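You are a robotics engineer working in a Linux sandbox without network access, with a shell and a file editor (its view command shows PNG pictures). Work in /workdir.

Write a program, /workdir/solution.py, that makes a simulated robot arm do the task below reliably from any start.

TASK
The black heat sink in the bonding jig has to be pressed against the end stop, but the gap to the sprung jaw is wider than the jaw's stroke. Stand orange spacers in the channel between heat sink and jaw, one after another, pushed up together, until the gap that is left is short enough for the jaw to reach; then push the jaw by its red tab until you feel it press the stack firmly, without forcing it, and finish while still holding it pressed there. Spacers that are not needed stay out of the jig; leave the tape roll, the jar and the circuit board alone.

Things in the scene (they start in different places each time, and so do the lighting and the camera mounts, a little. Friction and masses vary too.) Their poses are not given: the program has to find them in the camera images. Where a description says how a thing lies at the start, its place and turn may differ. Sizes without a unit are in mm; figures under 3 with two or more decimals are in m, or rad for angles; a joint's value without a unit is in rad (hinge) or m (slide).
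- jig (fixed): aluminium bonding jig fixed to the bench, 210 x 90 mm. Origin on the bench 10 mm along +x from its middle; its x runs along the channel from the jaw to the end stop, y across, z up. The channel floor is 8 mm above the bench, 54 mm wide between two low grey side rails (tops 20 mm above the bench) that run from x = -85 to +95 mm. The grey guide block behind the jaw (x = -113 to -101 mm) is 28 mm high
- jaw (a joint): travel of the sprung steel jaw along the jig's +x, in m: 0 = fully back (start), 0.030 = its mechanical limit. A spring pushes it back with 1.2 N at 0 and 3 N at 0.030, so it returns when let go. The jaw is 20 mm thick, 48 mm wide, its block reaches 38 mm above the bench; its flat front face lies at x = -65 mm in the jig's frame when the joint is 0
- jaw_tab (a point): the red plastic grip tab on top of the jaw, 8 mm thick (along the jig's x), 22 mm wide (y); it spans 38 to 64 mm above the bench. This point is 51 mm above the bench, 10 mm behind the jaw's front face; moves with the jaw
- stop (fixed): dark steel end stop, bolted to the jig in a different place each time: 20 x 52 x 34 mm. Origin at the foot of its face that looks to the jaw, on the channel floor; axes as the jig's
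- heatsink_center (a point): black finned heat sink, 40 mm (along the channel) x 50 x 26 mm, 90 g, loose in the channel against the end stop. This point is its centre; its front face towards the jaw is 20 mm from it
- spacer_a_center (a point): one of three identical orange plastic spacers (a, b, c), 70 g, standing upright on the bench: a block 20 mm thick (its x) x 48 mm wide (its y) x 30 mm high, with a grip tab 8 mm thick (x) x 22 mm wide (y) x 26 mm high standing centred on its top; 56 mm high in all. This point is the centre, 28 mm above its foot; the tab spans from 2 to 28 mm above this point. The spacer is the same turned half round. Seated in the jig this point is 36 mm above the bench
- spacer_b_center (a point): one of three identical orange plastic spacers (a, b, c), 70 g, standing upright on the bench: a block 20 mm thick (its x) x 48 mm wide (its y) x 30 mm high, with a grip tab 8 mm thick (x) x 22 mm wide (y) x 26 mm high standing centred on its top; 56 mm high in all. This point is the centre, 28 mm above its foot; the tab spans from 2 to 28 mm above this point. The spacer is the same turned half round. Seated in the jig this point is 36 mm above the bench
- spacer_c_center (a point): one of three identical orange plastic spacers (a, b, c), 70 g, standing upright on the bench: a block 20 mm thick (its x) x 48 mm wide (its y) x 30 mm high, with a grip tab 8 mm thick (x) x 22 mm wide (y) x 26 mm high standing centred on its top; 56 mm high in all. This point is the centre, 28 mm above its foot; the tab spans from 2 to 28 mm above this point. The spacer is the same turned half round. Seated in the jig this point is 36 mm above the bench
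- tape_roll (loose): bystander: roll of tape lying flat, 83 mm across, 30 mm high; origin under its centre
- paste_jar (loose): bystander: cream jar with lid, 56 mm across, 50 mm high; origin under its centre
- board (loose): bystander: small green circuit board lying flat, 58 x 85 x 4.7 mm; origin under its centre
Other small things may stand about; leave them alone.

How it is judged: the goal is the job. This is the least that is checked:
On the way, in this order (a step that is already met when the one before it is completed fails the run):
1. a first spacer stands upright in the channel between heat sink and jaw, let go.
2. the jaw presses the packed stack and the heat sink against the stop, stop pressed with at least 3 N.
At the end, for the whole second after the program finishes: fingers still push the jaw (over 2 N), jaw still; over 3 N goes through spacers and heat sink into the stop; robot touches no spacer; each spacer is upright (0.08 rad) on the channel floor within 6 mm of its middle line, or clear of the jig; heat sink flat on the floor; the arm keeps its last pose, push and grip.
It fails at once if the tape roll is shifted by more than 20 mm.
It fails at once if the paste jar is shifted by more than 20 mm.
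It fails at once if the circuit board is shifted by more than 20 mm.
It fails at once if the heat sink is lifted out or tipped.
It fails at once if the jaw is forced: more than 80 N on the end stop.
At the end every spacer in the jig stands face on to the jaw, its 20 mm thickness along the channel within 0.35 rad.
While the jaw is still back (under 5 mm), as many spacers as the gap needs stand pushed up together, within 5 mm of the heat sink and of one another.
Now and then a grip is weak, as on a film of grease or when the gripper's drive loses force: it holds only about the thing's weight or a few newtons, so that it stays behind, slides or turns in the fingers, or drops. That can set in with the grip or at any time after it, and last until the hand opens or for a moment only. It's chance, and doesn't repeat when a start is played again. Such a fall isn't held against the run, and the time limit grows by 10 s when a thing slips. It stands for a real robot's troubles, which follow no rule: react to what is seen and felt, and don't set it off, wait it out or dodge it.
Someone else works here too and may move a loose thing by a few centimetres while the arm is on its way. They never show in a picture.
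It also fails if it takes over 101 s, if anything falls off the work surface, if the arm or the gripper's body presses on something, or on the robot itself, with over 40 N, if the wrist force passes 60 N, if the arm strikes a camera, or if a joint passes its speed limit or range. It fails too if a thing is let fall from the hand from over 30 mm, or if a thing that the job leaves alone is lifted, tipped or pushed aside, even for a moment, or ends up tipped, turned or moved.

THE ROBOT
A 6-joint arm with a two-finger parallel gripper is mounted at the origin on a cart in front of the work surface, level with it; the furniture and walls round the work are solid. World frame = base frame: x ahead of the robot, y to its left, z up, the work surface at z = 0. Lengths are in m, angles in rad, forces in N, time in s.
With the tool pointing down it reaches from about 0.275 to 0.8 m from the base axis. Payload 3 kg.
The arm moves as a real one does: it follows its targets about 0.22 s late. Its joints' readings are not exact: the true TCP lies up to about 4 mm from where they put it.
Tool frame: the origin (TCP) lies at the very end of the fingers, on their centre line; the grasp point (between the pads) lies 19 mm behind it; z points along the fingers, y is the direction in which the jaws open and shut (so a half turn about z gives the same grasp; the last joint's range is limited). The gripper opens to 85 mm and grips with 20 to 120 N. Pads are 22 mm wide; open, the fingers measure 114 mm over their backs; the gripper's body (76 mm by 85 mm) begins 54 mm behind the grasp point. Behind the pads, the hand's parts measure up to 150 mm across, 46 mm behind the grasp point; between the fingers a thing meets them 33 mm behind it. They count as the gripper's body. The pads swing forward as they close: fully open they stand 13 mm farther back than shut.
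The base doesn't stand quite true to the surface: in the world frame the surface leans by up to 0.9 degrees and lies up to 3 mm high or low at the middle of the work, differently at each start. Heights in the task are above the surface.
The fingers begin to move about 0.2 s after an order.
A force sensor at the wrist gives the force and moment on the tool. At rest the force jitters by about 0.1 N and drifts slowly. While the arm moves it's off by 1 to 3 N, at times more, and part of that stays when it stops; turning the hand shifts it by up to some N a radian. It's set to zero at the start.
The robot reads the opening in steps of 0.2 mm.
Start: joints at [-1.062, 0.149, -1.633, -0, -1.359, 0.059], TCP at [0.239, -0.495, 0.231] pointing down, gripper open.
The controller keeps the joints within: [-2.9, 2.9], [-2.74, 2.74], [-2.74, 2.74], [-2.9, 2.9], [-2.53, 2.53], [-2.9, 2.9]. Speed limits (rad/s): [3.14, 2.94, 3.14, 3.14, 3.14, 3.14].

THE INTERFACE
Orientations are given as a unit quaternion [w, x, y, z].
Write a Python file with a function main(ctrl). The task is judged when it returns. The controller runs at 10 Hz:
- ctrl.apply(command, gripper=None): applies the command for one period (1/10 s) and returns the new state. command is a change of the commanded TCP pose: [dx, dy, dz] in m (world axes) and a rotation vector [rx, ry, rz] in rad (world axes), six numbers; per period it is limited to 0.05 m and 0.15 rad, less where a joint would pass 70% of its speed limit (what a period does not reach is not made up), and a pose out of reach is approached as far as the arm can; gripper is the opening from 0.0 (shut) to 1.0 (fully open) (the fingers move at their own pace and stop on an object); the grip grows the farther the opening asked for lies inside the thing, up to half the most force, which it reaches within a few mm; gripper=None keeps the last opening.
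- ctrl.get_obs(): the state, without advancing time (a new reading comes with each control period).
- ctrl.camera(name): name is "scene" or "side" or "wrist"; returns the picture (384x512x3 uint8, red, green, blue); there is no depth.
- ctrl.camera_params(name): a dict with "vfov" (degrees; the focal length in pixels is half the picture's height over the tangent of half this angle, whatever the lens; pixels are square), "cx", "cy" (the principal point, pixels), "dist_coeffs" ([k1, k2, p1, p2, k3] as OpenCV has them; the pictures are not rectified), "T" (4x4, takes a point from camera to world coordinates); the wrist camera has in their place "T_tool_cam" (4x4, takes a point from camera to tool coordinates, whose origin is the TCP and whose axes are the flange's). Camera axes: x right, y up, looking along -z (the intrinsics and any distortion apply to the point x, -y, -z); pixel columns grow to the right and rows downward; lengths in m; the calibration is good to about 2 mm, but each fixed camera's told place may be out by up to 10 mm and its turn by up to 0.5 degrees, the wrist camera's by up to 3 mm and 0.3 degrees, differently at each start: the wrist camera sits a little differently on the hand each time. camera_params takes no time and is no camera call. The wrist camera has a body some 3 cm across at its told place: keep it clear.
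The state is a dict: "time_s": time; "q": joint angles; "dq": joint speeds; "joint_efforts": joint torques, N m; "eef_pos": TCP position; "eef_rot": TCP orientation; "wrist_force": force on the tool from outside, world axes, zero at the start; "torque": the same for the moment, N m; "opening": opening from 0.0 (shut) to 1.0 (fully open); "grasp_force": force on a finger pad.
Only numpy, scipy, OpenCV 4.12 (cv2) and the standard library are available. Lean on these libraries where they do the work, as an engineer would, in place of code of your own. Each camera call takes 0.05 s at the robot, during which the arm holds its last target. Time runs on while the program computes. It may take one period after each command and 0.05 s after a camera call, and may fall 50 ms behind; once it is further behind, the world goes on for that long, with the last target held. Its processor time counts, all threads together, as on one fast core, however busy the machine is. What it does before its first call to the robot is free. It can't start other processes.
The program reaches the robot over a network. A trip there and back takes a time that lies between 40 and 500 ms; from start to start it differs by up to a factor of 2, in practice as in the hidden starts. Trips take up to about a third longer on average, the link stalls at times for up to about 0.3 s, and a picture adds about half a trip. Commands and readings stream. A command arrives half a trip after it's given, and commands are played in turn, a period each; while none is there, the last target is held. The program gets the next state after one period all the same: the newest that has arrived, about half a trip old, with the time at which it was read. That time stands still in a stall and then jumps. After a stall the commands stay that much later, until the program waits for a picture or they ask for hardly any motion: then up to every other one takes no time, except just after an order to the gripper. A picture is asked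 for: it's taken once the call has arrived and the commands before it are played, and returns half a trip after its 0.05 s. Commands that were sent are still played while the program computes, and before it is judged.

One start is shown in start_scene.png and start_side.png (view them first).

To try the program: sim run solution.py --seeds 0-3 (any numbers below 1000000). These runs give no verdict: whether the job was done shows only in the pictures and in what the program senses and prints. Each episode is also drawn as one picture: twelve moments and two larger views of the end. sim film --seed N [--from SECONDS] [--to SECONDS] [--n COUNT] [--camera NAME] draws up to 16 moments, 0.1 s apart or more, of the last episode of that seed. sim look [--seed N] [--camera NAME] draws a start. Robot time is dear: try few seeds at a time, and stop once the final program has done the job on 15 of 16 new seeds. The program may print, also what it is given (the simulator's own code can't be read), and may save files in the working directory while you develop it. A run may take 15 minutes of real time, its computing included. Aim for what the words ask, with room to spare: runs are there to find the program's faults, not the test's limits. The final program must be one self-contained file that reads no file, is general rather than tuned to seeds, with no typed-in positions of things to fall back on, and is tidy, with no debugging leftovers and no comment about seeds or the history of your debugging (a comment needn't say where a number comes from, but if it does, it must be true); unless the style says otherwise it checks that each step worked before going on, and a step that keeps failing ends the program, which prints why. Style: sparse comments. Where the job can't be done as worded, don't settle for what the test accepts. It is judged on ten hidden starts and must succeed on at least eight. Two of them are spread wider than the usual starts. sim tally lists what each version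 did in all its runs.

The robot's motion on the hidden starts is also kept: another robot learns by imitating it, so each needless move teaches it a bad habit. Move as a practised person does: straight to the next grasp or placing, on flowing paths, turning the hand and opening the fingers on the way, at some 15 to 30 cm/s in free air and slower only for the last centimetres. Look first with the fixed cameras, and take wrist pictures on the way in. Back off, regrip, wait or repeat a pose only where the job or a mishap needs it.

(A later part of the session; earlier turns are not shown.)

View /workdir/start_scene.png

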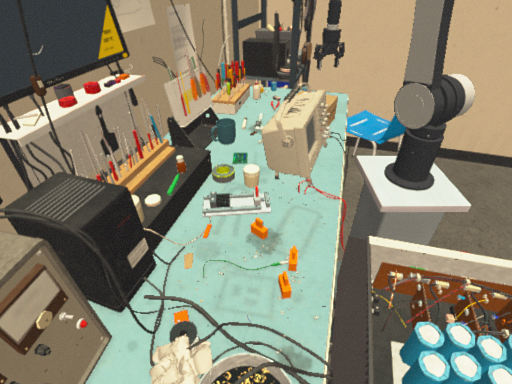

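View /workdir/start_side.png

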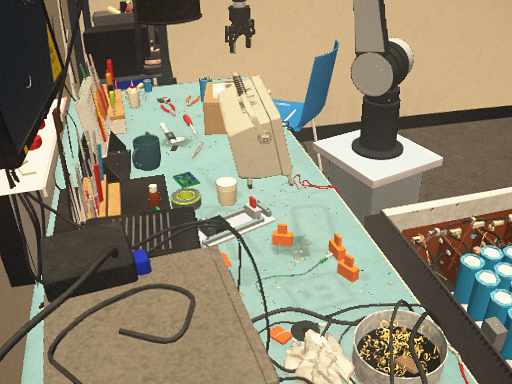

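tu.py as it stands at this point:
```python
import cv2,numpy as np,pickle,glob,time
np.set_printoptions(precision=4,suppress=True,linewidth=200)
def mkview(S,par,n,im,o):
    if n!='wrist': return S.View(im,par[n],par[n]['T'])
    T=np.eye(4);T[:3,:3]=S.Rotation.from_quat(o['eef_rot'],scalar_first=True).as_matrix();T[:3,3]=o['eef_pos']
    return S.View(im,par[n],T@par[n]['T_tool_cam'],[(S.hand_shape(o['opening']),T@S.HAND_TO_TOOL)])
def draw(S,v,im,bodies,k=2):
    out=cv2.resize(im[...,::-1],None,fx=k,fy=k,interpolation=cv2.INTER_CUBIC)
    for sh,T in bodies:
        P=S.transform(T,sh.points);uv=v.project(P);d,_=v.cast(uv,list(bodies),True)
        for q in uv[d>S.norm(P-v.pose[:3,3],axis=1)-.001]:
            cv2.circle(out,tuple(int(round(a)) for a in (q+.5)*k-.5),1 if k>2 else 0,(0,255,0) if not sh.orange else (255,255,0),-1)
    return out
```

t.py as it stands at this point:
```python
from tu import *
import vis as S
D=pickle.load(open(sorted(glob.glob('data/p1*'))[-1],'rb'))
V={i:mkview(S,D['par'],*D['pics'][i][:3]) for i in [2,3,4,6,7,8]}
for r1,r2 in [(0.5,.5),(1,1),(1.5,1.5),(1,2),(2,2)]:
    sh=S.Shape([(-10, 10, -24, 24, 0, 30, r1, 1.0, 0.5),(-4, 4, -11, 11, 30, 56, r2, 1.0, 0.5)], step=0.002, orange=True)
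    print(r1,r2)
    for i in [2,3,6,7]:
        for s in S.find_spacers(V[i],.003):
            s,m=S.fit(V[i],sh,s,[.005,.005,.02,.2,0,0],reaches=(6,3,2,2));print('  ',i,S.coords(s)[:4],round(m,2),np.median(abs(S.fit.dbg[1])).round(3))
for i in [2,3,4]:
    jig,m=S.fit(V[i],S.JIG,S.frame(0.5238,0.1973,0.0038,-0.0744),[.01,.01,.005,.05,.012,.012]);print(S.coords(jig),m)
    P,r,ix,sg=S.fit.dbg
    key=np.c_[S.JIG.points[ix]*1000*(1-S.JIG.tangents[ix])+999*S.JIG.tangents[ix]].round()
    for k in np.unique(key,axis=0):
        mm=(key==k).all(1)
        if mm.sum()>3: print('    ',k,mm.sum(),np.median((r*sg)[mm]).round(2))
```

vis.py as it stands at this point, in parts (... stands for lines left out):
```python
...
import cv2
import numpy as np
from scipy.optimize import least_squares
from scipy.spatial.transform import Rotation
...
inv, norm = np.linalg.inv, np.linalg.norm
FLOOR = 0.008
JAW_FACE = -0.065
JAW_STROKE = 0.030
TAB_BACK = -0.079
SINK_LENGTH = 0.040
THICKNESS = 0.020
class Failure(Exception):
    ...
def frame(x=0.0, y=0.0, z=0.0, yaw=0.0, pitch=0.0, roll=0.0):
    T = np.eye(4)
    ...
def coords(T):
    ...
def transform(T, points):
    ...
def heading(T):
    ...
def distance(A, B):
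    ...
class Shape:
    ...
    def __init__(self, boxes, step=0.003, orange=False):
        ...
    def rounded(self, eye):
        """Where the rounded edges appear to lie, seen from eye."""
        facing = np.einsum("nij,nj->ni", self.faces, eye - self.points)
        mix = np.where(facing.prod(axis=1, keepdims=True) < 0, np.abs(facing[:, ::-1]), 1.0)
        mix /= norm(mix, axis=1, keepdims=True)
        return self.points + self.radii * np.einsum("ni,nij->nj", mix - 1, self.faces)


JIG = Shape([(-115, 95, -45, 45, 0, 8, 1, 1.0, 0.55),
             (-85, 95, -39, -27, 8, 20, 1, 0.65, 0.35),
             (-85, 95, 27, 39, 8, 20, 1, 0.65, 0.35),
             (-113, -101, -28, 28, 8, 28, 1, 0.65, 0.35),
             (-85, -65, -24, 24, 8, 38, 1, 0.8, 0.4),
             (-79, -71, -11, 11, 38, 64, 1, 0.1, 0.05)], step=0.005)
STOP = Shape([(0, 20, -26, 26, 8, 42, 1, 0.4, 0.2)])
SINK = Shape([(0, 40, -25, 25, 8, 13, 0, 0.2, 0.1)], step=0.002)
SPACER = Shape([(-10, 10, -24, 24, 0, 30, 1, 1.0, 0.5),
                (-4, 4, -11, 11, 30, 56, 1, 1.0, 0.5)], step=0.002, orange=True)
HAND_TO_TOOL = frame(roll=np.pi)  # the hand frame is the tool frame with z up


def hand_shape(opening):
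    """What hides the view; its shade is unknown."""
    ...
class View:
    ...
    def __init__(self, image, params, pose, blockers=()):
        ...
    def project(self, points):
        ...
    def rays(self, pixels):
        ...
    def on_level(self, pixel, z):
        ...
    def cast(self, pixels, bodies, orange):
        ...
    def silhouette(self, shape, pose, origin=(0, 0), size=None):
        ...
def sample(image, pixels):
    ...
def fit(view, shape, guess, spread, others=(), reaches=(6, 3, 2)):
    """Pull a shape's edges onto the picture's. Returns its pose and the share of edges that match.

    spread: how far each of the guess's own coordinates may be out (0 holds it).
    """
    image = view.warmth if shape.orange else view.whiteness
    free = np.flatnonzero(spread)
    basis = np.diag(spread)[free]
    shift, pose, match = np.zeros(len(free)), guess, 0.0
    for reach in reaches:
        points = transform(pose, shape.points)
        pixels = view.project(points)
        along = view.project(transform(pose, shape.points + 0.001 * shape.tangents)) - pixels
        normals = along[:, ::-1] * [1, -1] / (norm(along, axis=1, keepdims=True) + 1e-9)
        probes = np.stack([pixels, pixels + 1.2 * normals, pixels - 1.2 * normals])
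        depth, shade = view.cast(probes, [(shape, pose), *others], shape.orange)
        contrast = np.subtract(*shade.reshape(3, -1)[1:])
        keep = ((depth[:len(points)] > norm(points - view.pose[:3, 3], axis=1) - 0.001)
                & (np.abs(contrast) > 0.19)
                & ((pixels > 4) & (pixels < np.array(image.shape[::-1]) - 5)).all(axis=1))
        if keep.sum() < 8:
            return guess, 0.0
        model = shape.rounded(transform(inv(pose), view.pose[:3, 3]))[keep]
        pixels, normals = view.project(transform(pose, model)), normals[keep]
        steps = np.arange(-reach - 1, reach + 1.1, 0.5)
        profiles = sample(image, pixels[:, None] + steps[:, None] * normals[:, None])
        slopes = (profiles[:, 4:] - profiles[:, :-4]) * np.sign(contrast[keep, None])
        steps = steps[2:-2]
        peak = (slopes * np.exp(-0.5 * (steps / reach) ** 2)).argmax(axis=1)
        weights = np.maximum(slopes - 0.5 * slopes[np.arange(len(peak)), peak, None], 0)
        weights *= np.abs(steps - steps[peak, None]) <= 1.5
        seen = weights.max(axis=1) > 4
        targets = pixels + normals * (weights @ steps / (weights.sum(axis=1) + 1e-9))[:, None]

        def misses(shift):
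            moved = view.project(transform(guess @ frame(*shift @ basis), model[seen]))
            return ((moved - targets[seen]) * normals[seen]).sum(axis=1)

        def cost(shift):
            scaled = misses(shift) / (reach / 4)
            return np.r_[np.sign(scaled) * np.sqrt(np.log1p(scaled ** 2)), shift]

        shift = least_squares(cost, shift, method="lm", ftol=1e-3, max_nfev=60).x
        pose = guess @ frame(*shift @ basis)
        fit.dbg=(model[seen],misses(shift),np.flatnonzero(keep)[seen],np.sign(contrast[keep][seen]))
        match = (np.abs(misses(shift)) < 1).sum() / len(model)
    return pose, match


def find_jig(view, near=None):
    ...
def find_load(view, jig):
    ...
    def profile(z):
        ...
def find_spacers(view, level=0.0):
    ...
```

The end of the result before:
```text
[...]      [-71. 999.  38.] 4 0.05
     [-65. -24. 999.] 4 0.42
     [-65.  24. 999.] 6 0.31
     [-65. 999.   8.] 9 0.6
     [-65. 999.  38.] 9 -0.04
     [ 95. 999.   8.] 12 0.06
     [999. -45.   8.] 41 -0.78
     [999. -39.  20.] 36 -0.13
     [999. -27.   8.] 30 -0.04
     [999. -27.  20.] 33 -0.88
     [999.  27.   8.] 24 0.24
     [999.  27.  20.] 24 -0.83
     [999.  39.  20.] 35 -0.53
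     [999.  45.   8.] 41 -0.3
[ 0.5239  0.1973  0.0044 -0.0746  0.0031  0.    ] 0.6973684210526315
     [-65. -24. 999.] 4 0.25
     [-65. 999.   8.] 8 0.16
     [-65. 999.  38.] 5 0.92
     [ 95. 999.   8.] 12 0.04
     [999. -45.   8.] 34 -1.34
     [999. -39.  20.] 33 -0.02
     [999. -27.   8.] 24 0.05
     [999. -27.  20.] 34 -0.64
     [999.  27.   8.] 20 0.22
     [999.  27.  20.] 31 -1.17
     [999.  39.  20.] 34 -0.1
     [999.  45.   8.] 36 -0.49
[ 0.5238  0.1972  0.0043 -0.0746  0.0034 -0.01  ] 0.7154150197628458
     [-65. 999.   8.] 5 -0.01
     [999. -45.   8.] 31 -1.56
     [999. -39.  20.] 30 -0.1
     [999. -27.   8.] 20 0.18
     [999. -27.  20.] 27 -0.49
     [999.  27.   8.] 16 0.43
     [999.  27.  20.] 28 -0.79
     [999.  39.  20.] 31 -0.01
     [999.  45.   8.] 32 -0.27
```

```bash
cd /workdir; python - <<'E'
s=open('vis.py').read()
s=s.replace("0, 8, 1, 1.0, 0.55","0, 8, 2, 1.0, 0.55").replace("8, 20, 1, 0.65","8, 20, 1.5, 0.65").replace("0, 30, 1, 1.0","0, 30, 1.2, 1.0").replace("30, 56, 1, 1.0","30, 56, 1.2, 1.0").replace("8, 13, 0, 0.2","8, 12, 0, 0.2")
s=s.replace("        fit.dbg=(model[seen],misses(shift),np.flatnonzero(keep)[seen],np.sign(contrast[keep][seen]))\n","")
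open('vis.py','w').write(s)
E
cat > ctl.py <<'E'


# ------------------------------------------------------------------ motion

PERIOD = 0.1
FAST, CARRY, NEAR, CREEP = 0.28, 0.2, 0.07, 0.012
TURN_RATE = 1.3
CRUISE_HEIGHT = 0.31  # clears the instruments on the bench
OPEN = 0.5
GRASP = frame(z=0.036)  # the hand in the spacer's frame


class Arm:
    def __init__(self, ctrl):
        self.ctrl, self.state = ctrl, ctrl.get_obs()
        self.target = self.hand

    @property
    def hand(self):
        tool = frame(*self.state["eef_pos"])
        tool[:3, :3] = Rotation.from_quat(np.roll(self.state["eef_rot"], -1)).as_matrix()
        return tool @ HAND_TO_TOOL

    @property
    def force(self):
        return np.asarray(self.state["wrist_force"])

    def step(self, target, grip=None):
        turn = Rotation.from_matrix(target[:3, :3] @ self.target[:3, :3].T).as_rotvec()
        self.state = self.ctrl.apply(np.r_[target[:3, 3] - self.target[:3, 3], turn], grip)
        self.target = target

    def hold(self, periods, grip=None, until=None):
        for _ in range(periods):
            self.step(self.target, grip)
            if until and until():
                return True
        return False

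    def move(self, *legs, grip=None, until=None, blend=3):
        """Flow through (pose, speed) legs. Returns True if until() cut the move short."""
        knots, times = [coords(self.target)], [0.0]
        for pose, speed in legs:
            change = coords(pose) - knots[-1]
            times.append(times[-1] + max(norm(change[:3]) / speed, norm(change[3:]) / TURN_RATE, 1e-3))
            knots.append(knots[-1] + change)
        ticks = np.arange(2 - blend, np.ceil(times[-1] / PERIOD) + blend) * PERIOD
        path = [np.convolve(np.interp(ticks, times, axis), np.ones(blend) / blend, "valid")
                for axis in np.transpose(knots)]
        for point in np.transpose(path):
            self.step(frame(*point), grip)
            if until and until():
                return True
        return False

    def look(self, settle=2):
        self.hold(settle)
        image, params = self.ctrl.camera("wrist"), self.ctrl.camera_params("wrist")
        self.state = self.ctrl.get_obs()
        return View(image, params, self.hand @ HAND_TO_TOOL @ params["T_tool_cam"],
                    [(hand_shape(self.state["opening"]), self.hand)])


def between(A, B, share, z):
    point = coords(A) + share * (coords(B) - coords(A))
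    return frame(*point[:2], z, *point[3:])


def raised(T, dz):
    return frame(z=dz) @ T


# --------------------------------------------------------------------- job

class Job:
    def __init__(self, ctrl):
        self.ctrl, self.arm = ctrl, Arm(ctrl)
        self.stack = []

    def at(self, x, y=0.0, z=0.0):
        """A level pose at a point of the jig."""
        return frame(*transform(self.jig, np.array([x, y, z])), heading(self.jig))

    def local(self, T):
        return coords(inv(self.jig) @ T)

    def survey(self):
        params = self.ctrl.camera_params("scene")
        view = View(self.ctrl.camera("scene"), params, params["T"])
        rough = find_jig(view)
        fits = [fit(view, SPACER, s, [0.005, 0.005, 0, 0.2, 0, 0]) for s in find_spacers(view)]
        spacers = [s for s, match in sorted(fits, key=lambda f: -f[1])[:3] if match > 0.6]
        start, above = self.arm.target, rough @ frame(-0.03, 0.02, 0.19)
        self.arm.move((between(start, above, 0.15, CRUISE_HEIGHT), FAST),
                      (between(start, above, 0.85, CRUISE_HEIGHT), FAST), (above, FAST), grip=OPEN, blend=4)
        view = self.arm.look()
        self.jig, match = fit(view, JIG, find_jig(view, rough), [0.01, 0.01, 0.005, 0.05, 0.003, 0.003])
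        self.sink, self.stop, m1, m2 = find_load(view, self.jig)
        gap = self.stop - SINK_LENGTH - JAW_FACE
        self.needed = int(np.ceil((gap - JAW_STROKE) / THICKNESS))
        print("jig", coords(self.jig), match, self.sink, self.stop, m1, m2, "gap", gap, self.needed)
        shift = transform(self.jig, np.array([-0.075, 0, 0])) - transform(rough, np.array([-0.075, 0, 0]))
        self.free = [frame(*shift) @ s for s in spacers]

    def facing(self, spacer):
        """The same spacer, turned half round if that brings its heading nearer the jig's."""
        return spacer if spacer[:3, 0] @ self.jig[:3, 0] > 0 else spacer @ frame(yaw=np.pi)

    def pick(self, spacer):
        arm = self.arm
        hover = self.facing(spacer) @ frame(-0.012, 0, 0.082)
        if self.stack:
            out = raised(arm.target, 0.032)
            arm.move((out, 0.12), (between(out, hover, 0.2, hover[2, 3] + 0.008), FAST), (hover, FAST), grip=OPEN)
        else:
            arm.move((hover, FAST))
        view = arm.look()
        seen = min(find_spacers(view, spacer[2, 3]), key=lambda s: distance(s, spacer))
        seen, match = fit(view, SPACER, seen, [0.005, 0.005, 0.004, 0.2, 0, 0])
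        print("spacer", coords(spacer)[:4], coords(seen)[:4], match)
        if seen[:3, 0] @ hover[:3, 0] < 0:
            seen = seen @ frame(yaw=np.pi)
        arm.move((seen @ frame(z=0.068), 0.1), (seen @ GRASP, NEAR))
        arm.hold(14, grip=0.0, until=lambda: arm.state["grasp_force"] > 25)
        print("grip", arm.state["opening"], arm.state["grasp_force"])

    def place(self):
        arm = self.arm
        seat = self.stop - SINK_LENGTH - THICKNESS * (len(self.stack) + 0.5)
        entry = seat - 0.005
        hover = self.at(entry, 0, 0.048) @ GRASP
        beside = self.at(entry, 0.05, 0.048) @ GRASP
        start = arm.target
        arm.move((raised(start, 0.02), 0.12), (between(start, beside, 0.3, beside[2, 3]), CARRY), (beside, CARRY), (hover, 0.15))
        view = arm.look(3)
        stack = [(SPACER, s) for s in self.stack]
        load = [(SINK, self.jig @ frame(self.sink)), (STOP, self.jig @ frame(self.stop))]
        held, match = fit(view, SPACER, arm.hand @ inv(GRASP), [0.003, 0.003, 0.004, 0.05, 0.02, 0], stack + load + [(JIG, self.jig)])
        self.jig, m2 = fit(view, JIG, self.jig, [0.001, 0.002, 0.002, 0.01, 0.002, 0.002], stack + load + [(SPACER, held)])
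        grasp = inv(held) @ arm.hand
        print("held", coords(grasp), match, "jig", coords(self.jig), m2)
        arm.move((self.at(entry, 0, 0.03) @ grasp, NEAR), (self.at(entry, 0, FLOOR + 0.002) @ grasp, 0.04))
        arm.hold(6)
        f0 = arm.force
        arm.move((self.at(entry, 0, FLOOR - 0.003) @ grasp, 0.002), until=lambda: arm.force[2] - f0[2] > 3)
        print("touch", self.local(arm.hand @ inv(grasp))[2] - FLOOR)
        arm.move((self.at(entry, 0, FLOOR + 0.002) @ grasp, 0.02))
        arm.hold(6)
        f0 = arm.force
        arm.move((self.at(seat + 0.004, 0, FLOOR + 0.002) @ grasp, 0.004), until=lambda: arm.force[0] - f0[0] < -3)
        print("abut", self.local(arm.hand @ inv(grasp))[0] - seat, self.local(arm.target @ inv(grasp))[0] - seat)
        arm.hold(6)
        print(arm.force - f0)
        arm.hold(4, grip=OPEN)
        self.stack.append(self.at(seat, 0, FLOOR))

    def press(self):
        arm = self.arm
        behind = TAB_BACK - 0.011
        arm.move((raised(arm.target, 0.036), 0.12), (self.at(behind - 0.007, 0, 0.08), 0.15))
        view = arm.look()
        arm.hold(2, grip=0.0)
        arm.move((self.at(behind - 0.007, 0, 0.046), NEAR))
        travel = self.stop - SINK_LENGTH - THICKNESS * self.needed - JAW_FACE
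        f0 = arm.force
        arm.move((self.at(behind + travel - 0.004, 0, 0.046), 0.04))
        arm.move((self.at(behind + travel + 0.008, 0, 0.046), 0.003), until=lambda: arm.force[0] - f0[0] < -12)
        arm.hold(8)
        print("press", travel, self.local(arm.hand)[0] - behind, self.local(arm.target)[0] - behind, arm.force - f0)
        arm.look()

    def run(self):
        self.survey()
        while len(self.stack) < self.needed:
            self.free.sort(key=lambda s: distance(s, self.at(-0.03)))
            self.pick(self.free.pop(0))
            self.place()
        self.press()


def main(ctrl):
    try:
        Job(ctrl).run()
    except Failure as failure:
        print("Stopped:", failure)
E
cat > wrap.txt <<'E'


import pickle, time, traceback, builtins
np.set_printoptions(precision=4,suppress=True,linewidth=200)
_main=main
class Rec:
    def __init__(s,c): s.c=c; s.D=dict(par={n:c.camera_params(n) for n in ['scene','side','wrist']},pics=[],log=[],out=[])
    def apply(s,cmd,g=None):
        o=s.c.apply(cmd,g); s.D['log'].append((np.array(cmd),g,o)); return o
    def get_obs(s): return s.c.get_obs()
    def camera_params(s,n): return s.c.camera_params(n)
    def camera(s,n):
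        im=s.c.camera(n); s.D['pics'].append((n,im,s.c.get_obs(),len(s.D['log']))); return im
def main(ctrl):
    global print
    r=Rec(ctrl)
    def print(*a):
        a=[round(float(x),4) if isinstance(x,float) else x for x in a]
        builtins.print('%.1f'%ctrl.get_obs()['time_s'],*a)
    try: _main(r)
    except Exception: builtins.print(traceback.format_exc())
    name='data/r_%d.pkl'%(time.time()*10%1e6); print(name)
    pickle.dump(r.D,open(name,'wb'))
E
cat vis.py ctl.py wrap.txt > dev.py; sim run dev.py --seeds 1-3
```

```text
seed 1: stopped at 21.25 s: the force at the wrist passed 60 N (21.25 s, 0.54 s of it while the program computed)
  peaks (forces smoothed over 0.04 s; joint_speed as a share of its limit): {'wrist_N': 60.62, 'joint_speed': 0.22}
  printed:
    4.6 jig [ 0.5495  0.2627 -0.0013 -0.0584  0.0049 -0.0043] 0.8684 -0.0104 0.0313 0.8615 0.9787 gap 0.0563 2
    6.0 spacer [ 0.4848  0.4137 -0.0009  0.0934] [ 0.4811  0.4153 -0.0007  0.1461] 0.9767
    7.4 grip 0.2363 61.1695
    9.4 held [ 0.0012 -0.001   0.0355 -0.001  -0.0213  0.    ] 0.8611 jig [ 0.548   0.2605 -0.0003 -0.0597  0.0053 -0.0042] 0.74
    12.2 touch 0.0013
    14.4 abut -0.0039 -0.0006
    15.0 [-3.7667 -0.9047 11.7683]
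    17.2 spacer [ 0.4141  0.3786 -0.0009  2.953 ] [ 0.4064  0.3793 -0.0012  2.9775] 0.9247
    18.6 grip 0.2391 61.225
    20.5 held [-0.0035 -0.001   0.0338 -0.0006 -0.0392  0.    ] 0.8889 jig [ 0.548   0.2603 -0.0005 -0.0598  0.0052 -0.0038] 0.8022
seed 2: ran (39.36 s, 0.59 s of it while the program computed)
  peaks (forces smoothed over 0.04 s; joint_speed as a share of its limit): {'wrist_N': 22.93, 'joint_speed': 0.23}; upsets: ['spacer_a was moved 19 mm at 5.0 s']
  printed:
    4.4 jig [ 0.5275  0.194  -0.0021 -0.1993  0.0003  0.0002] 0.9097 -0.0022 0.0386 0.9076 0.8529 gap 0.0636 2
    5.8 spacer [ 0.5913  0.2842 -0.0021  0.1623] [ 0.5911  0.2863 -0.0006  0.1919] 0.9945
    7.2 grip 0.2445 35.1731
    9.0 held [ 0.0023  0.0011  0.0358  0.0071 -0.0096 -0.0001] 0.8592 jig [ 0.5256  0.192  -0.0003 -0.2005  0.0002  0.0012] 0.8115
    12.2 touch 0.0005
    15.6 abut 0.0003 0.0039
    16.2 [-9.2534  5.0705 10.3122]
    18.3 spacer [ 0.4926  0.3516 -0.0021  0.11  ] [ 0.504   0.3486 -0.0019  0.1496] 0.9718
    20.0 grip 0.2391 60.7842
    21.9 held [-0.001   0.0011  0.0345  0.0028 -0.0254 -0.0001] 0.8864 jig [ 0.5254  0.1907 -0.0004 -0.2004  0.0003  0.003 ] 0.6888
    25.2 touch 0.0003
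    28.7 abut -0.0008 0.004
    29.3 [-0.8846  0.5162  3.2774]
    37.3 press 0.0236 0.0268 0.0298 [-17.9511   5.8696  12.5419]
    38.0 data/r_196215.pkl
seed 3: stopped at 23.65 s: the force at the wrist passed 60 N (23.65 s, 0.62 s of it while the program computed)
  peaks (forces smoothed over 0.04 s; joint_speed as a share of its limit): {'wrist_N': 62.59, 'joint_speed': 0.33}; upsets: ['spacer_a was moved 25 mm at 3.6 s']
  printed:
    4.2 jig [ 0.5551  0.1647 -0.0025  0.1794 -0.0023 -0.0009] 0.8921 0.0174 0.0584 0.8485 0.7222 gap 0.0834 3
    5.5 spacer [ 0.4702  0.3084 -0.0027  0.0854] [ 0.4707  0.3075 -0.0036  0.1473] 1.0
    6.9 grip 0.2363 59.3975
    8.9 held [0.0003 0.0009 0.0351 0.0006 0.0052 0.    ] 0.8667 jig [ 0.5535  0.1629 -0.0026  0.1794 -0.0027  0.0011] 0.6766
    13.2 touch -0.0019
    16.8 abut 0.0035 0.004
    17.4 [-0.8185 -0.1795  0.4426]
    19.4 spacer [ 0.5231  0.3355 -0.0027  2.9171] [ 0.5102  0.3589 -0.0033  2.8951] 1.0
    20.9 grip 0.2363 59.324
    23.0 held [-0.0019  0.0009  0.0352 -0.0031 -0.016   0.0001] 0.8791 jig [ 0.5548  0.1627 -0.0018  0.1774 -0.0035  0.0031] 0.7539
seed 1 drawn, picture: /workdir/pics/film_5_1.png
seed 2 drawn, picture: /workdir/pics/film_5_2.png
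seed 3 drawn, picture: /workdir/pics/film_5_3.png
3 run
```

View /workdir/pics/film_5_1.png

```bash
cd /workdir; ls data; cat > t.py <<'E'
from tu import *
import vis as S
D=pickle.load(open('data/r_196215.pkl','rb'))
ims=[p[1][...,::-1] for p in D['pics'] if p[0]=='wrist'][1:7]
cv2.imwrite('pics/w.png',cv2.resize(np.vstack([np.hstack(ims[:3]),np.hstack(ims[3:])]),None,fx=1.3,fy=1.3))
c=D['log'][0][2]['eef_pos'].copy()
for cmd,g,o in D['log']:
    c+=cmd[:3];t=o['time_s']
    if 5.5<t<10.8 or 14<t<17 or 21.5<t<23.5 or 34.5<t: print('%.2f'%t,c,o['eef_pos'],g,o['wrist_force'].round(1),round(o['opening'],3),round(o['grasp_force'],1))
E
python t.py
```

View /workdir/pics/w.png

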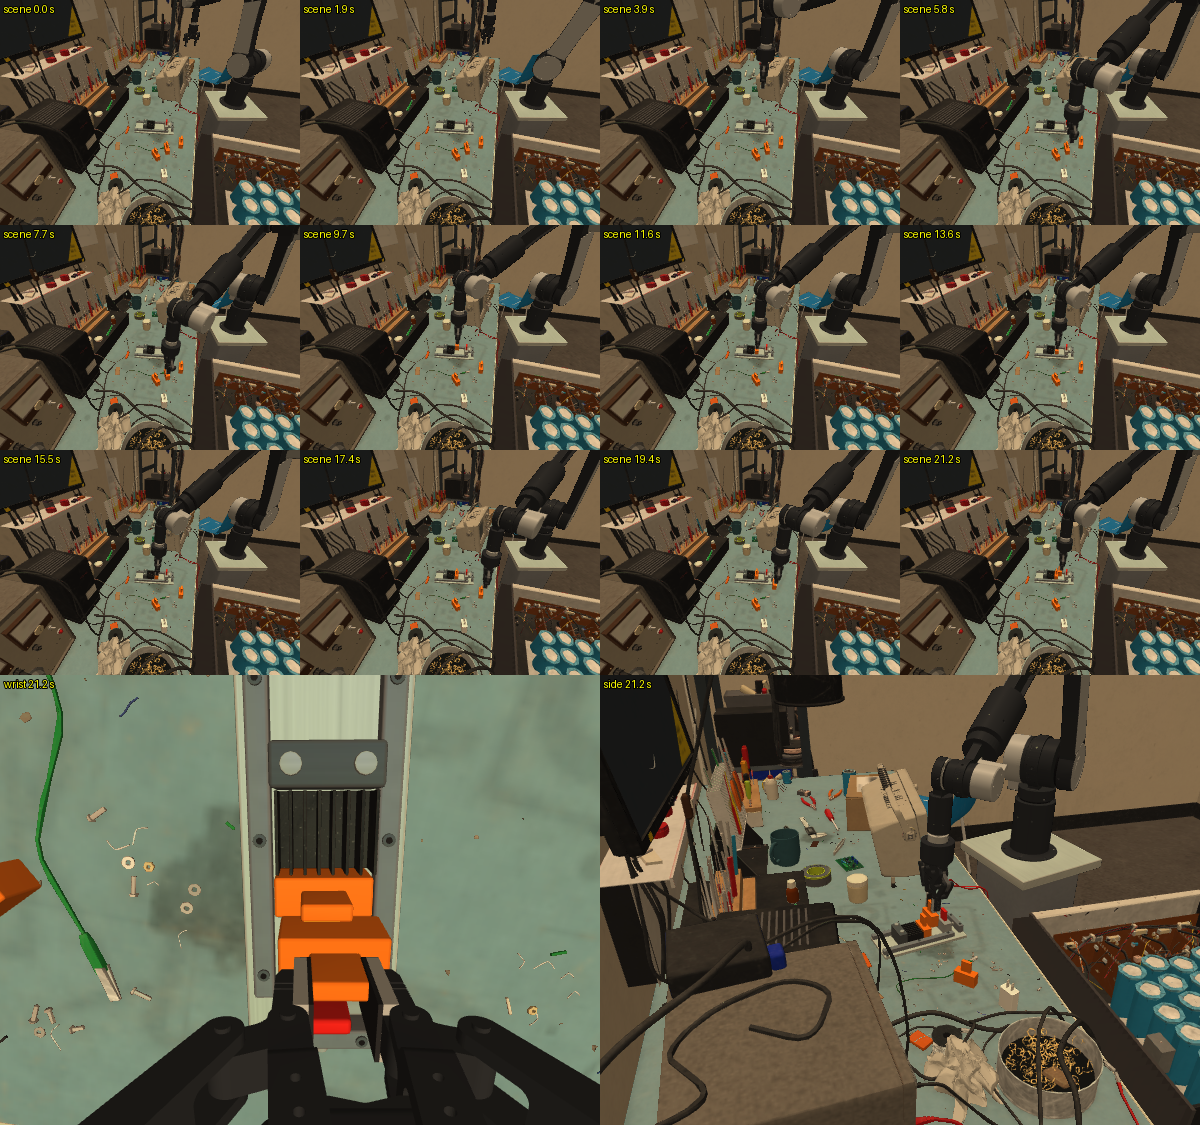

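```text
p1_1799219067027.pkl
probe_1799218828324.pkl
r_196215.pkl
5.89 [0.5816 0.283  0.0776] [0.5794 0.2821 0.0811] None [-0.  -0.2  0.3] 0.5 0.0
5.99 [0.5855 0.2843 0.0728] [0.5794 0.2821 0.0808] None [-0.2  0.1  0.2] 0.5 0.0
6.09 [0.5894 0.2857 0.0657] [0.5798 0.2823 0.0803] None [-0.6  0.   0.3] 0.5 0.0
6.19 [0.5911 0.2863 0.0587] [0.5815 0.2832 0.0787] None [-0.4  0.   0.3] 0.5 0.0
6.29 [0.5911 0.2863 0.0517] [0.5843 0.2847 0.0749] None [ 0.2 -0.2  0.2] 0.5 0.0
6.39 [0.5911 0.2863 0.0447] [0.5871 0.2863 0.0688] None [-0.2  0.4 -0.8] 0.5 0.0
6.49 [0.5911 0.2863 0.0393] [0.5888 0.2872 0.0619] None [0.4 0.2 0.4] 0.5 0.0
6.59 [0.5911 0.2863 0.0362] [0.5898 0.2876 0.0552] None [-0.  -0.4 -0.3] 0.5 0.0
6.69 [0.5911 0.2863 0.0354] [0.5911 0.2881 0.0495] None [ 0.1  0.1 -0.8] 0.5 0.0
6.78 [0.5911 0.2863 0.0354] [0.5921 0.2886 0.0452] 0.0 [ 0.5  0.2 -0.4] 0.5 0.0
6.89 [0.5911 0.2863 0.0354] [0.5929 0.2891 0.0417] 0.0 [0.3 0.1 0.5] 0.5 0.0
6.99 [0.5911 0.2863 0.0354] [0.5927 0.2889 0.0395] 0.0 [-0.   0.1  0.2] 0.5 0.0
7.08 [0.5911 0.2863 0.0354] [0.5922 0.2875 0.0379] 0.0 [-0.2  0.2 -0. ] 0.432 0.0
7.19 [0.5911 0.2863 0.0354] [0.5919 0.2866 0.0371] 0.0 [-1.4 -2.7 17.9] 0.244 35.2
7.29 [0.5911 0.2863 0.0394] [0.5921 0.2865 0.0372] None [-1.2  1.9 15.3] 0.236 59.5
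7.38 [0.5898 0.2855 0.0477] [0.592  0.2865 0.0372] None [-1.   1.8 15.2] 0.236 59.5
7.49 [0.5846 0.2825 0.0609] [0.592  0.2865 0.0371] None [-1.1  1.9 15.3] 0.236 59.5
7.59 [0.5745 0.2767 0.0724] [0.592  0.2865 0.0372] None [-0.7  1.9 11. ] 0.236 59.2
7.69 [0.5599 0.2684 0.0797] [0.5898 0.2852 0.0402] None [ 0.4 -0.  -2.2] 0.236 58.7
7.79 [0.5435 0.2589 0.0819] [0.5844 0.2823 0.0508] None [-0.6  0.8 -1.2] 0.236 58.7
7.88 [0.5296 0.2478 0.0819] [0.578  0.2788 0.0623] None [-0.4 -0.7 -0. ] 0.236 58.7
7.99 [0.5205 0.2351 0.0819] [0.5657 0.2712 0.0719] None [-0.8  1.5  0.1] 0.236 58.7
8.08 [0.5162 0.2209 0.0819] [0.5514 0.2625 0.0764] None [-0.2  1.   0.3] 0.236 58.7
8.19 [0.5136 0.2081 0.0819] [0.5361 0.2511 0.0789] None [ 0.5 -0.4 -0.1] 0.236 58.7
8.29 [0.512  0.2002 0.0819] [0.5259 0.2394 0.08  ] None [-1.3  0.7 -1.1] 0.236 58.7
8.39 [0.5114 0.1972 0.0819] [0.519  0.2266 0.0804] None [ 0.6  0.2 -1.7] 0.236 58.7
8.49 [0.5114 0.1972 0.0819] [0.5151 0.2146 0.0808] None [ 0.7 -1.3 -1.4] 0.236 58.7
8.59 [0.5114 0.1972 0.0819] [0.5133 0.2056 0.0816] None [ 0.5 -0.4 -2.1] 0.236 58.7
8.68 [0.5114 0.1972 0.0819] [0.5125 0.2007 0.0822] None [ 0.2  0.  -0.9] 0.236 58.7
9.10 [0.5115 0.197  0.0796] [0.5116 0.1971 0.0824] None [ 0.2  0.2 -1. ] 0.236 58.7
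9.20 [0.5117 0.1966 0.0749] [0.5116 0.197  0.0824] None [ 0.2  0.2 -1. ] 0.236 58.7
9.30 [0.5119 0.1962 0.0686] [0.5117 0.197  0.0821] None [ 0.3 -0.  -1. ] 0.236 58.7
9.39 [0.512  0.1959 0.0633] [0.512  0.1971 0.0813] None [ 0.1 -0.  -0.6] 0.236 58.7
9.50 [0.512  0.1958 0.059 ] [0.5127 0.1974 0.0795] None [-0.  -0.4 -1.1] 0.236 58.7
9.60 [0.512  0.1958 0.055 ] [0.513  0.1976 0.0755] None [ 0.4 -0.7 -1. ] 0.236 58.7
9.70 [0.512  0.1958 0.051 ] [0.5127 0.1966 0.0691] None [ 0.8 -0.8 -0.6] 0.236 58.7
9.80 [0.512  0.1958 0.0478] [0.5123 0.1959 0.063 ] None [ 0.1 -0.5 -1.2] 0.236 58.7
9.90 [0.512  0.1958 0.046 ] [0.5122 0.1957 0.0581] None [-0.  -0.3 -1. ] 0.236 58.7
10.00 [0.512  0.1958 0.0456] [0.5122 0.1956 0.0541] None [-0.4  0.2 -0.2] 0.236 58.7
10.10 [0.512  0.1958 0.0456] [0.5122 0.1955 0.0507] None [ 0.3 -0.2 -1.2] 0.236 58.7
10.19 [0.512  0.1958 0.0456] [0.5121 0.1954 0.0484] None [-0.3 -0.3 -1.1] 0.236 58.7
10.30 [0.512  0.1958 0.0456] [0.5122 0.1954 0.047 ] None [ 0.2 -0.2 -1.2] 0.236 58.7
10.40 [0.512  0.1958 0.0456] [0.5122 0.1954 0.0465] None [-0.1  0.  -1. ] 0.236 58.7
10.49 [0.512  0.1958 0.0456] [0.5122 0.1955 0.0464] None [-0.1 -0.1 -1. ] 0.236 58.7
10.60 [0.512  0.1958 0.0456] [0.5123 0.1954 0.0463] None [-0.1 -0.  -0.9] 0.236 58.7
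10.70 [0.512  0.1958 0.0455] [0.5122 0.1954 0.0462] None [ 0.2  0.2 -0.9] 0.236 58.7
14.09 [0.5152 0.1952 0.0456] [0.5125 0.1953 0.044 ] None [-0.4 -2.   8.9] 0.236 59.7
14.20 [0.5156 0.1951 0.0456] [0.5125 0.1954 0.044 ] None [-0.2 -1.4  8.5] 0.236 59.7
14.30 [0.5159 0.1951 0.0456] [0.5125 0.1954 0.044 ] None [-0.  -1.1  9. ] 0.236 59.7
14.40 [0.5163 0.195  0.0456] [0.5128 0.1955 0.044 ] None [-1.4 -2.  13.2] 0.236 60.2
14.50 [0.5167 0.1949 0.0456] [0.5132 0.1957 0.044 ] None [-2.1 -1.8 14.2] 0.236 60.4
14.60 [0.5171 0.1948 0.0456] [0.5136 0.1958 0.044 ] None [-2.3 -1.4 14.6] 0.236 60.4
14.70 [0.5175 0.1947 0.0456] [0.514  0.196  0.0439] None [-2.2 -1.6 14.7] 0.236 60.4
14.80 [0.5179 0.1947 0.0456] [0.5144 0.1962 0.044 ] None [-2.6 -1.6 14.5] 0.236 60.4
14.90 [0.5183 0.1946 0.0456] [0.5146 0.1963 0.044 ] None [-2.8  1.7 14.1] 0.236 60.3
15.00 [0.5187 0.1945 0.0456] [0.515  0.196  0.0439] None [-3.   1.3 14.1] 0.236 60.3
15.10 [0.5191 0.1944 0.0456] [0.5154 0.1959 0.044 ] None [-3.3  1.3 14. ] 0.236 60.3
15.19 [0.5195 0.1943 0.0456] [0.5158 0.1958 0.044 ] None [-3.   1.  13.8] 0.236 60.3
15.30 [0.5199 0.1943 0.0456] [0.5162 0.1957 0.044 ] None [-2.9  0.8 13.9] 0.236 60.3
15.40 [0.5203 0.1942 0.0456] [0.5166 0.1956 0.044 ] None [-3.   0.9 14.3] 0.236 60.3
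15.50 [0.5206 0.1941 0.0456] [0.517  0.1955 0.044 ] None [-3.2  0.9 14.4] 0.236 60.3
15.60 [0.5208 0.1941 0.0456] [0.5172 0.1955 0.044 ] None [-5.1  2.1 15.6] 0.236 60.5
15.70 [0.5208 0.1941 0.0456] [0.5173 0.1955 0.044 ] None [-6.4  2.4 16.9] 0.236 60.6
15.79 [0.5208 0.1941 0.0456] [0.5173 0.1954 0.0439] None [-8.   2.8 17.9] 0.236 60.7
15.90 [0.5208 0.1941 0.0456] [0.5173 0.1954 0.044 ] None [-8.9  3.3 18.6] 0.236 60.8
16.00 [0.5208 0.1941 0.0456] [0.5174 0.1954 0.044 ] None [-9.5  3.2 18.9] 0.236 60.8
16.10 [0.5208 0.1941 0.0456] [0.5174 0.1955 0.044 ] None [-9.6  3.2 19.1] 0.236 60.8
16.20 [0.5208 0.1941 0.0456] [0.5174 0.1955 0.044 ] None [-9.6  3.3 19.2] 0.236 60.8
16.30 [0.5208 0.1941 0.0456] [0.5174 0.1955 0.044 ] 0.5 [-9.6  3.2 19.2] 0.236 60.9
16.40 [0.5208 0.1941 0.0456] [0.5174 0.1954 0.044 ] 0.5 [-9.5  3.2 19.1] 0.236 60.9
16.49 [0.5208 0.1941 0.0456] [0.5174 0.1954 0.044 ] 0.5 [-9.6  3.2 19.1] 0.236 60.8
16.60 [0.5208 0.1941 0.0456] [0.5174 0.1952 0.0436] 0.5 [-0.   0.2  0.9] 0.307 0.0
16.70 [0.5208 0.1941 0.0496] [0.5174 0.1944 0.0429] 0.5 [-0.4  0.2  0.2] 0.481 0.0
16.79 [0.5208 0.1941 0.0576] [0.5184 0.194  0.0434] 0.5 [-0.3 -0.3 -0.2] 0.5 0.0
16.79 [0.52   0.1969 0.0692] [0.5184 0.194  0.0434] 0.5 [-0.3 -0.3 -0.2] 0.5 0.0
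21.51 [0.4899 0.1992 0.0837] [0.495  0.226  0.0844] None [ 0.9  0.  -0.7] 0.239 58.7
21.61 [0.4899 0.1992 0.0837] [0.4929 0.2139 0.0845] None [-0.9 -0.5 -1.1] 0.239 58.7
22.04 [0.4898 0.1992 0.0814] [0.4902 0.1995 0.0843] None [ 0.1 -0.2 -0.9] 0.239 58.7
22.13 [0.4896 0.1992 0.0768] [0.49   0.1993 0.0842] None [ 0.1 -0.1 -0.6] 0.239 58.7
22.23 [0.4892 0.1992 0.0699] [0.49   0.1992 0.0838] None [ 0.2 -0.2 -0.7] 0.239 58.7
22.34 [0.489  0.1992 0.0641] [0.49   0.1992 0.0823] None [ 0.4  0.1 -0.3] 0.239 58.7
22.44 [0.4889 0.1992 0.0593] [0.49   0.1992 0.0795] None [-0.6 -0.3 -0.6] 0.239 58.7
22.54 [0.4889 0.1992 0.0553] [0.4907 0.1981 0.0757] None [ 0.  -0.4 -0.8] 0.239 58.7
22.64 [0.4889 0.1992 0.0513] [0.4914 0.197  0.0714] None [ 0.4 -0.5  0.3] 0.239 58.7
22.74 [0.4889 0.1992 0.0476] [0.4907 0.1974 0.0654] None [-0.2 -0.5 -0.5] 0.239 58.7
22.84 [0.4889 0.1992 0.0451] [0.4898 0.198  0.0597] None [-0.2  0.3 -1. ] 0.239 58.7
22.94 [0.4889 0.1992 0.044 ] [0.4894 0.1985 0.0548] None [-0.  -0.1 -1. ] 0.239 58.7
23.04 [0.4889 0.1992 0.044 ] [0.4892 0.1988 0.0508] None [-0.4  0.1 -1.2] 0.239 58.7
23.14 [0.4889 0.1992 0.044 ] [0.489  0.1989 0.0477] None [-0.2 -0.2 -0.1] 0.239 58.7
23.24 [0.4889 0.1992 0.044 ] [0.4889 0.199  0.0459] None [-0.  -0.1 -0.8] 0.239 58.7
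23.34 [0.4889 0.1992 0.044 ] [0.4889 0.199  0.0451] None [ 0.   0.1 -0.5] 0.239 58.7
23.44 [0.4889 0.1992 0.044 ] [0.489  0.199  0.0449] None [-0.2  0.1 -0.4] 0.239 58.7
34.63 [0.4607 0.2037 0.0456] [0.4596 0.2037 0.0461] None [-2.4  2.9 -1.6] 0.0 1.4
34.73 [0.461  0.2036 0.0456] [0.4599 0.2036 0.0461] None [-2.4  2.7 -1.6] 0.0 1.4
34.83 [0.4613 0.2035 0.0456] [0.4602 0.2036 0.0461] None [-2.5  2.6 -1.5] 0.0 1.4
34.93 [0.4616 0.2035 0.0456] [0.4605 0.2035 0.0461] None [-2.6  2.6 -1.5] 0.0 1.4
35.02 [0.4619 0.2034 0.0456] [0.4607 0.2035 0.0461] None [-2.7  2.6 -1.6] 0.0 1.4
35.13 [0.4622 0.2034 0.0456] [0.461  0.2034 0.0461] None [-2.6  2.6 -1.5] 0.0 1.4
35.23 [0.4625 0.2033 0.0456] [0.4613 0.2033 0.0461] None [-2.4  2.7 -1.3] 0.0 1.4
35.33 [0.4628 0.2032 0.0456] [0.4616 0.2033 0.0461] None [-2.3  2.6 -1.3] 0.0 1.4
35.42 [0.4631 0.2032 0.0456] [0.4619 0.2032 0.0461] None [-2.7  2.7 -1.3] 0.0 1.4
35.53 [0.4634 0.2031 0.0456] [0.4622 0.2032 0.0461] None [-2.7  2.9 -1.2] 0.0 1.4
35.63 [0.4637 0.2031 0.0456] [0.4625 0.2031 0.0461] None [-2.5  2.7 -1.2] 0.0 1.5
35.73 [0.464  0.203  0.0456] [0.4628 0.203  0.0461] None [-2.4  2.6 -1.4] 0.0 1.5
35.83 [0.4643 0.203  0.0456] [0.4631 0.203  0.0461] None [-2.5  2.9 -0.9] 0.0 1.6
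35.93 [0.4646 0.2029 0.0456] [0.4633 0.2029 0.0461] None [-4.1  3.6  0.1] 0.0 2.4
36.03 [0.4649 0.2028 0.0456] [0.4633 0.2029 0.0461] None [-5.5  4.3  1.1] 0.0 3.2
36.13 [0.4651 0.2028 0.0456] [0.4633 0.2029 0.0461] None [-7.4  5.   2.3] 0.0 4.1
36.23 [0.4654 0.2027 0.0456] [0.4633 0.2029 0.0461] None [-8.1  3.5  3.8] 0.0 4.3
36.33 [0.4657 0.2027 0.0456] [0.4633 0.2029 0.0461] None [-9.8  4.5  5. ] 0.0 5.2
36.43 [0.466  0.2026 0.0456] [0.4633 0.2029 0.0461] None [-11.3   4.5   6.1] 0.0 5.9
36.53 [0.4663 0.2025 0.0456] [0.4633 0.2029 0.0461] None [-12.7   4.9   7.6] 0.0 6.7
36.63 [0.4663 0.2025 0.0456] [0.4634 0.2029 0.0461] None [-14.2   5.1   8.6] 0.0 7.4
36.73 [0.4663 0.2025 0.0456] [0.4634 0.2029 0.0461] None [-15.7   5.5  10. ] 0.0 8.2
36.83 [0.4663 0.2025 0.0456] [0.4634 0.2029 0.0461] None [-16.9   5.8  11.1] 0.0 8.9
36.93 [0.4663 0.2025 0.0456] [0.4634 0.2029 0.0461] None [-17.9   5.9  11.9] 0.0 9.3
37.02 [0.4663 0.2025 0.0456] [0.4634 0.2029 0.0461] None [-18.1   5.9  12.2] 0.0 9.5
37.13 [0.4663 0.2025 0.0456] [0.4634 0.2029 0.0461] None [-18.2   5.9  12.4] 0.0 9.6
37.23 [0.4663 0.2025 0.0456] [0.4634 0.2029 0.0461] None [-18.3   5.8  12.4] 0.0 9.6
37.33 [0.4663 0.2025 0.0456] [0.4634 0.2029 0.0461] None [-18.3   5.9  12.3] 0.0 9.6
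37.42 [0.4663 0.2025 0.0456] [0.4634 0.2029 0.0461] None [-18.4   5.9  12.4] 0.0 9.6
37.53 [0.4663 0.2025 0.0456] [0.4634 0.2029 0.0461] None [-18.4   5.8  12.4] 0.0 9.6
```

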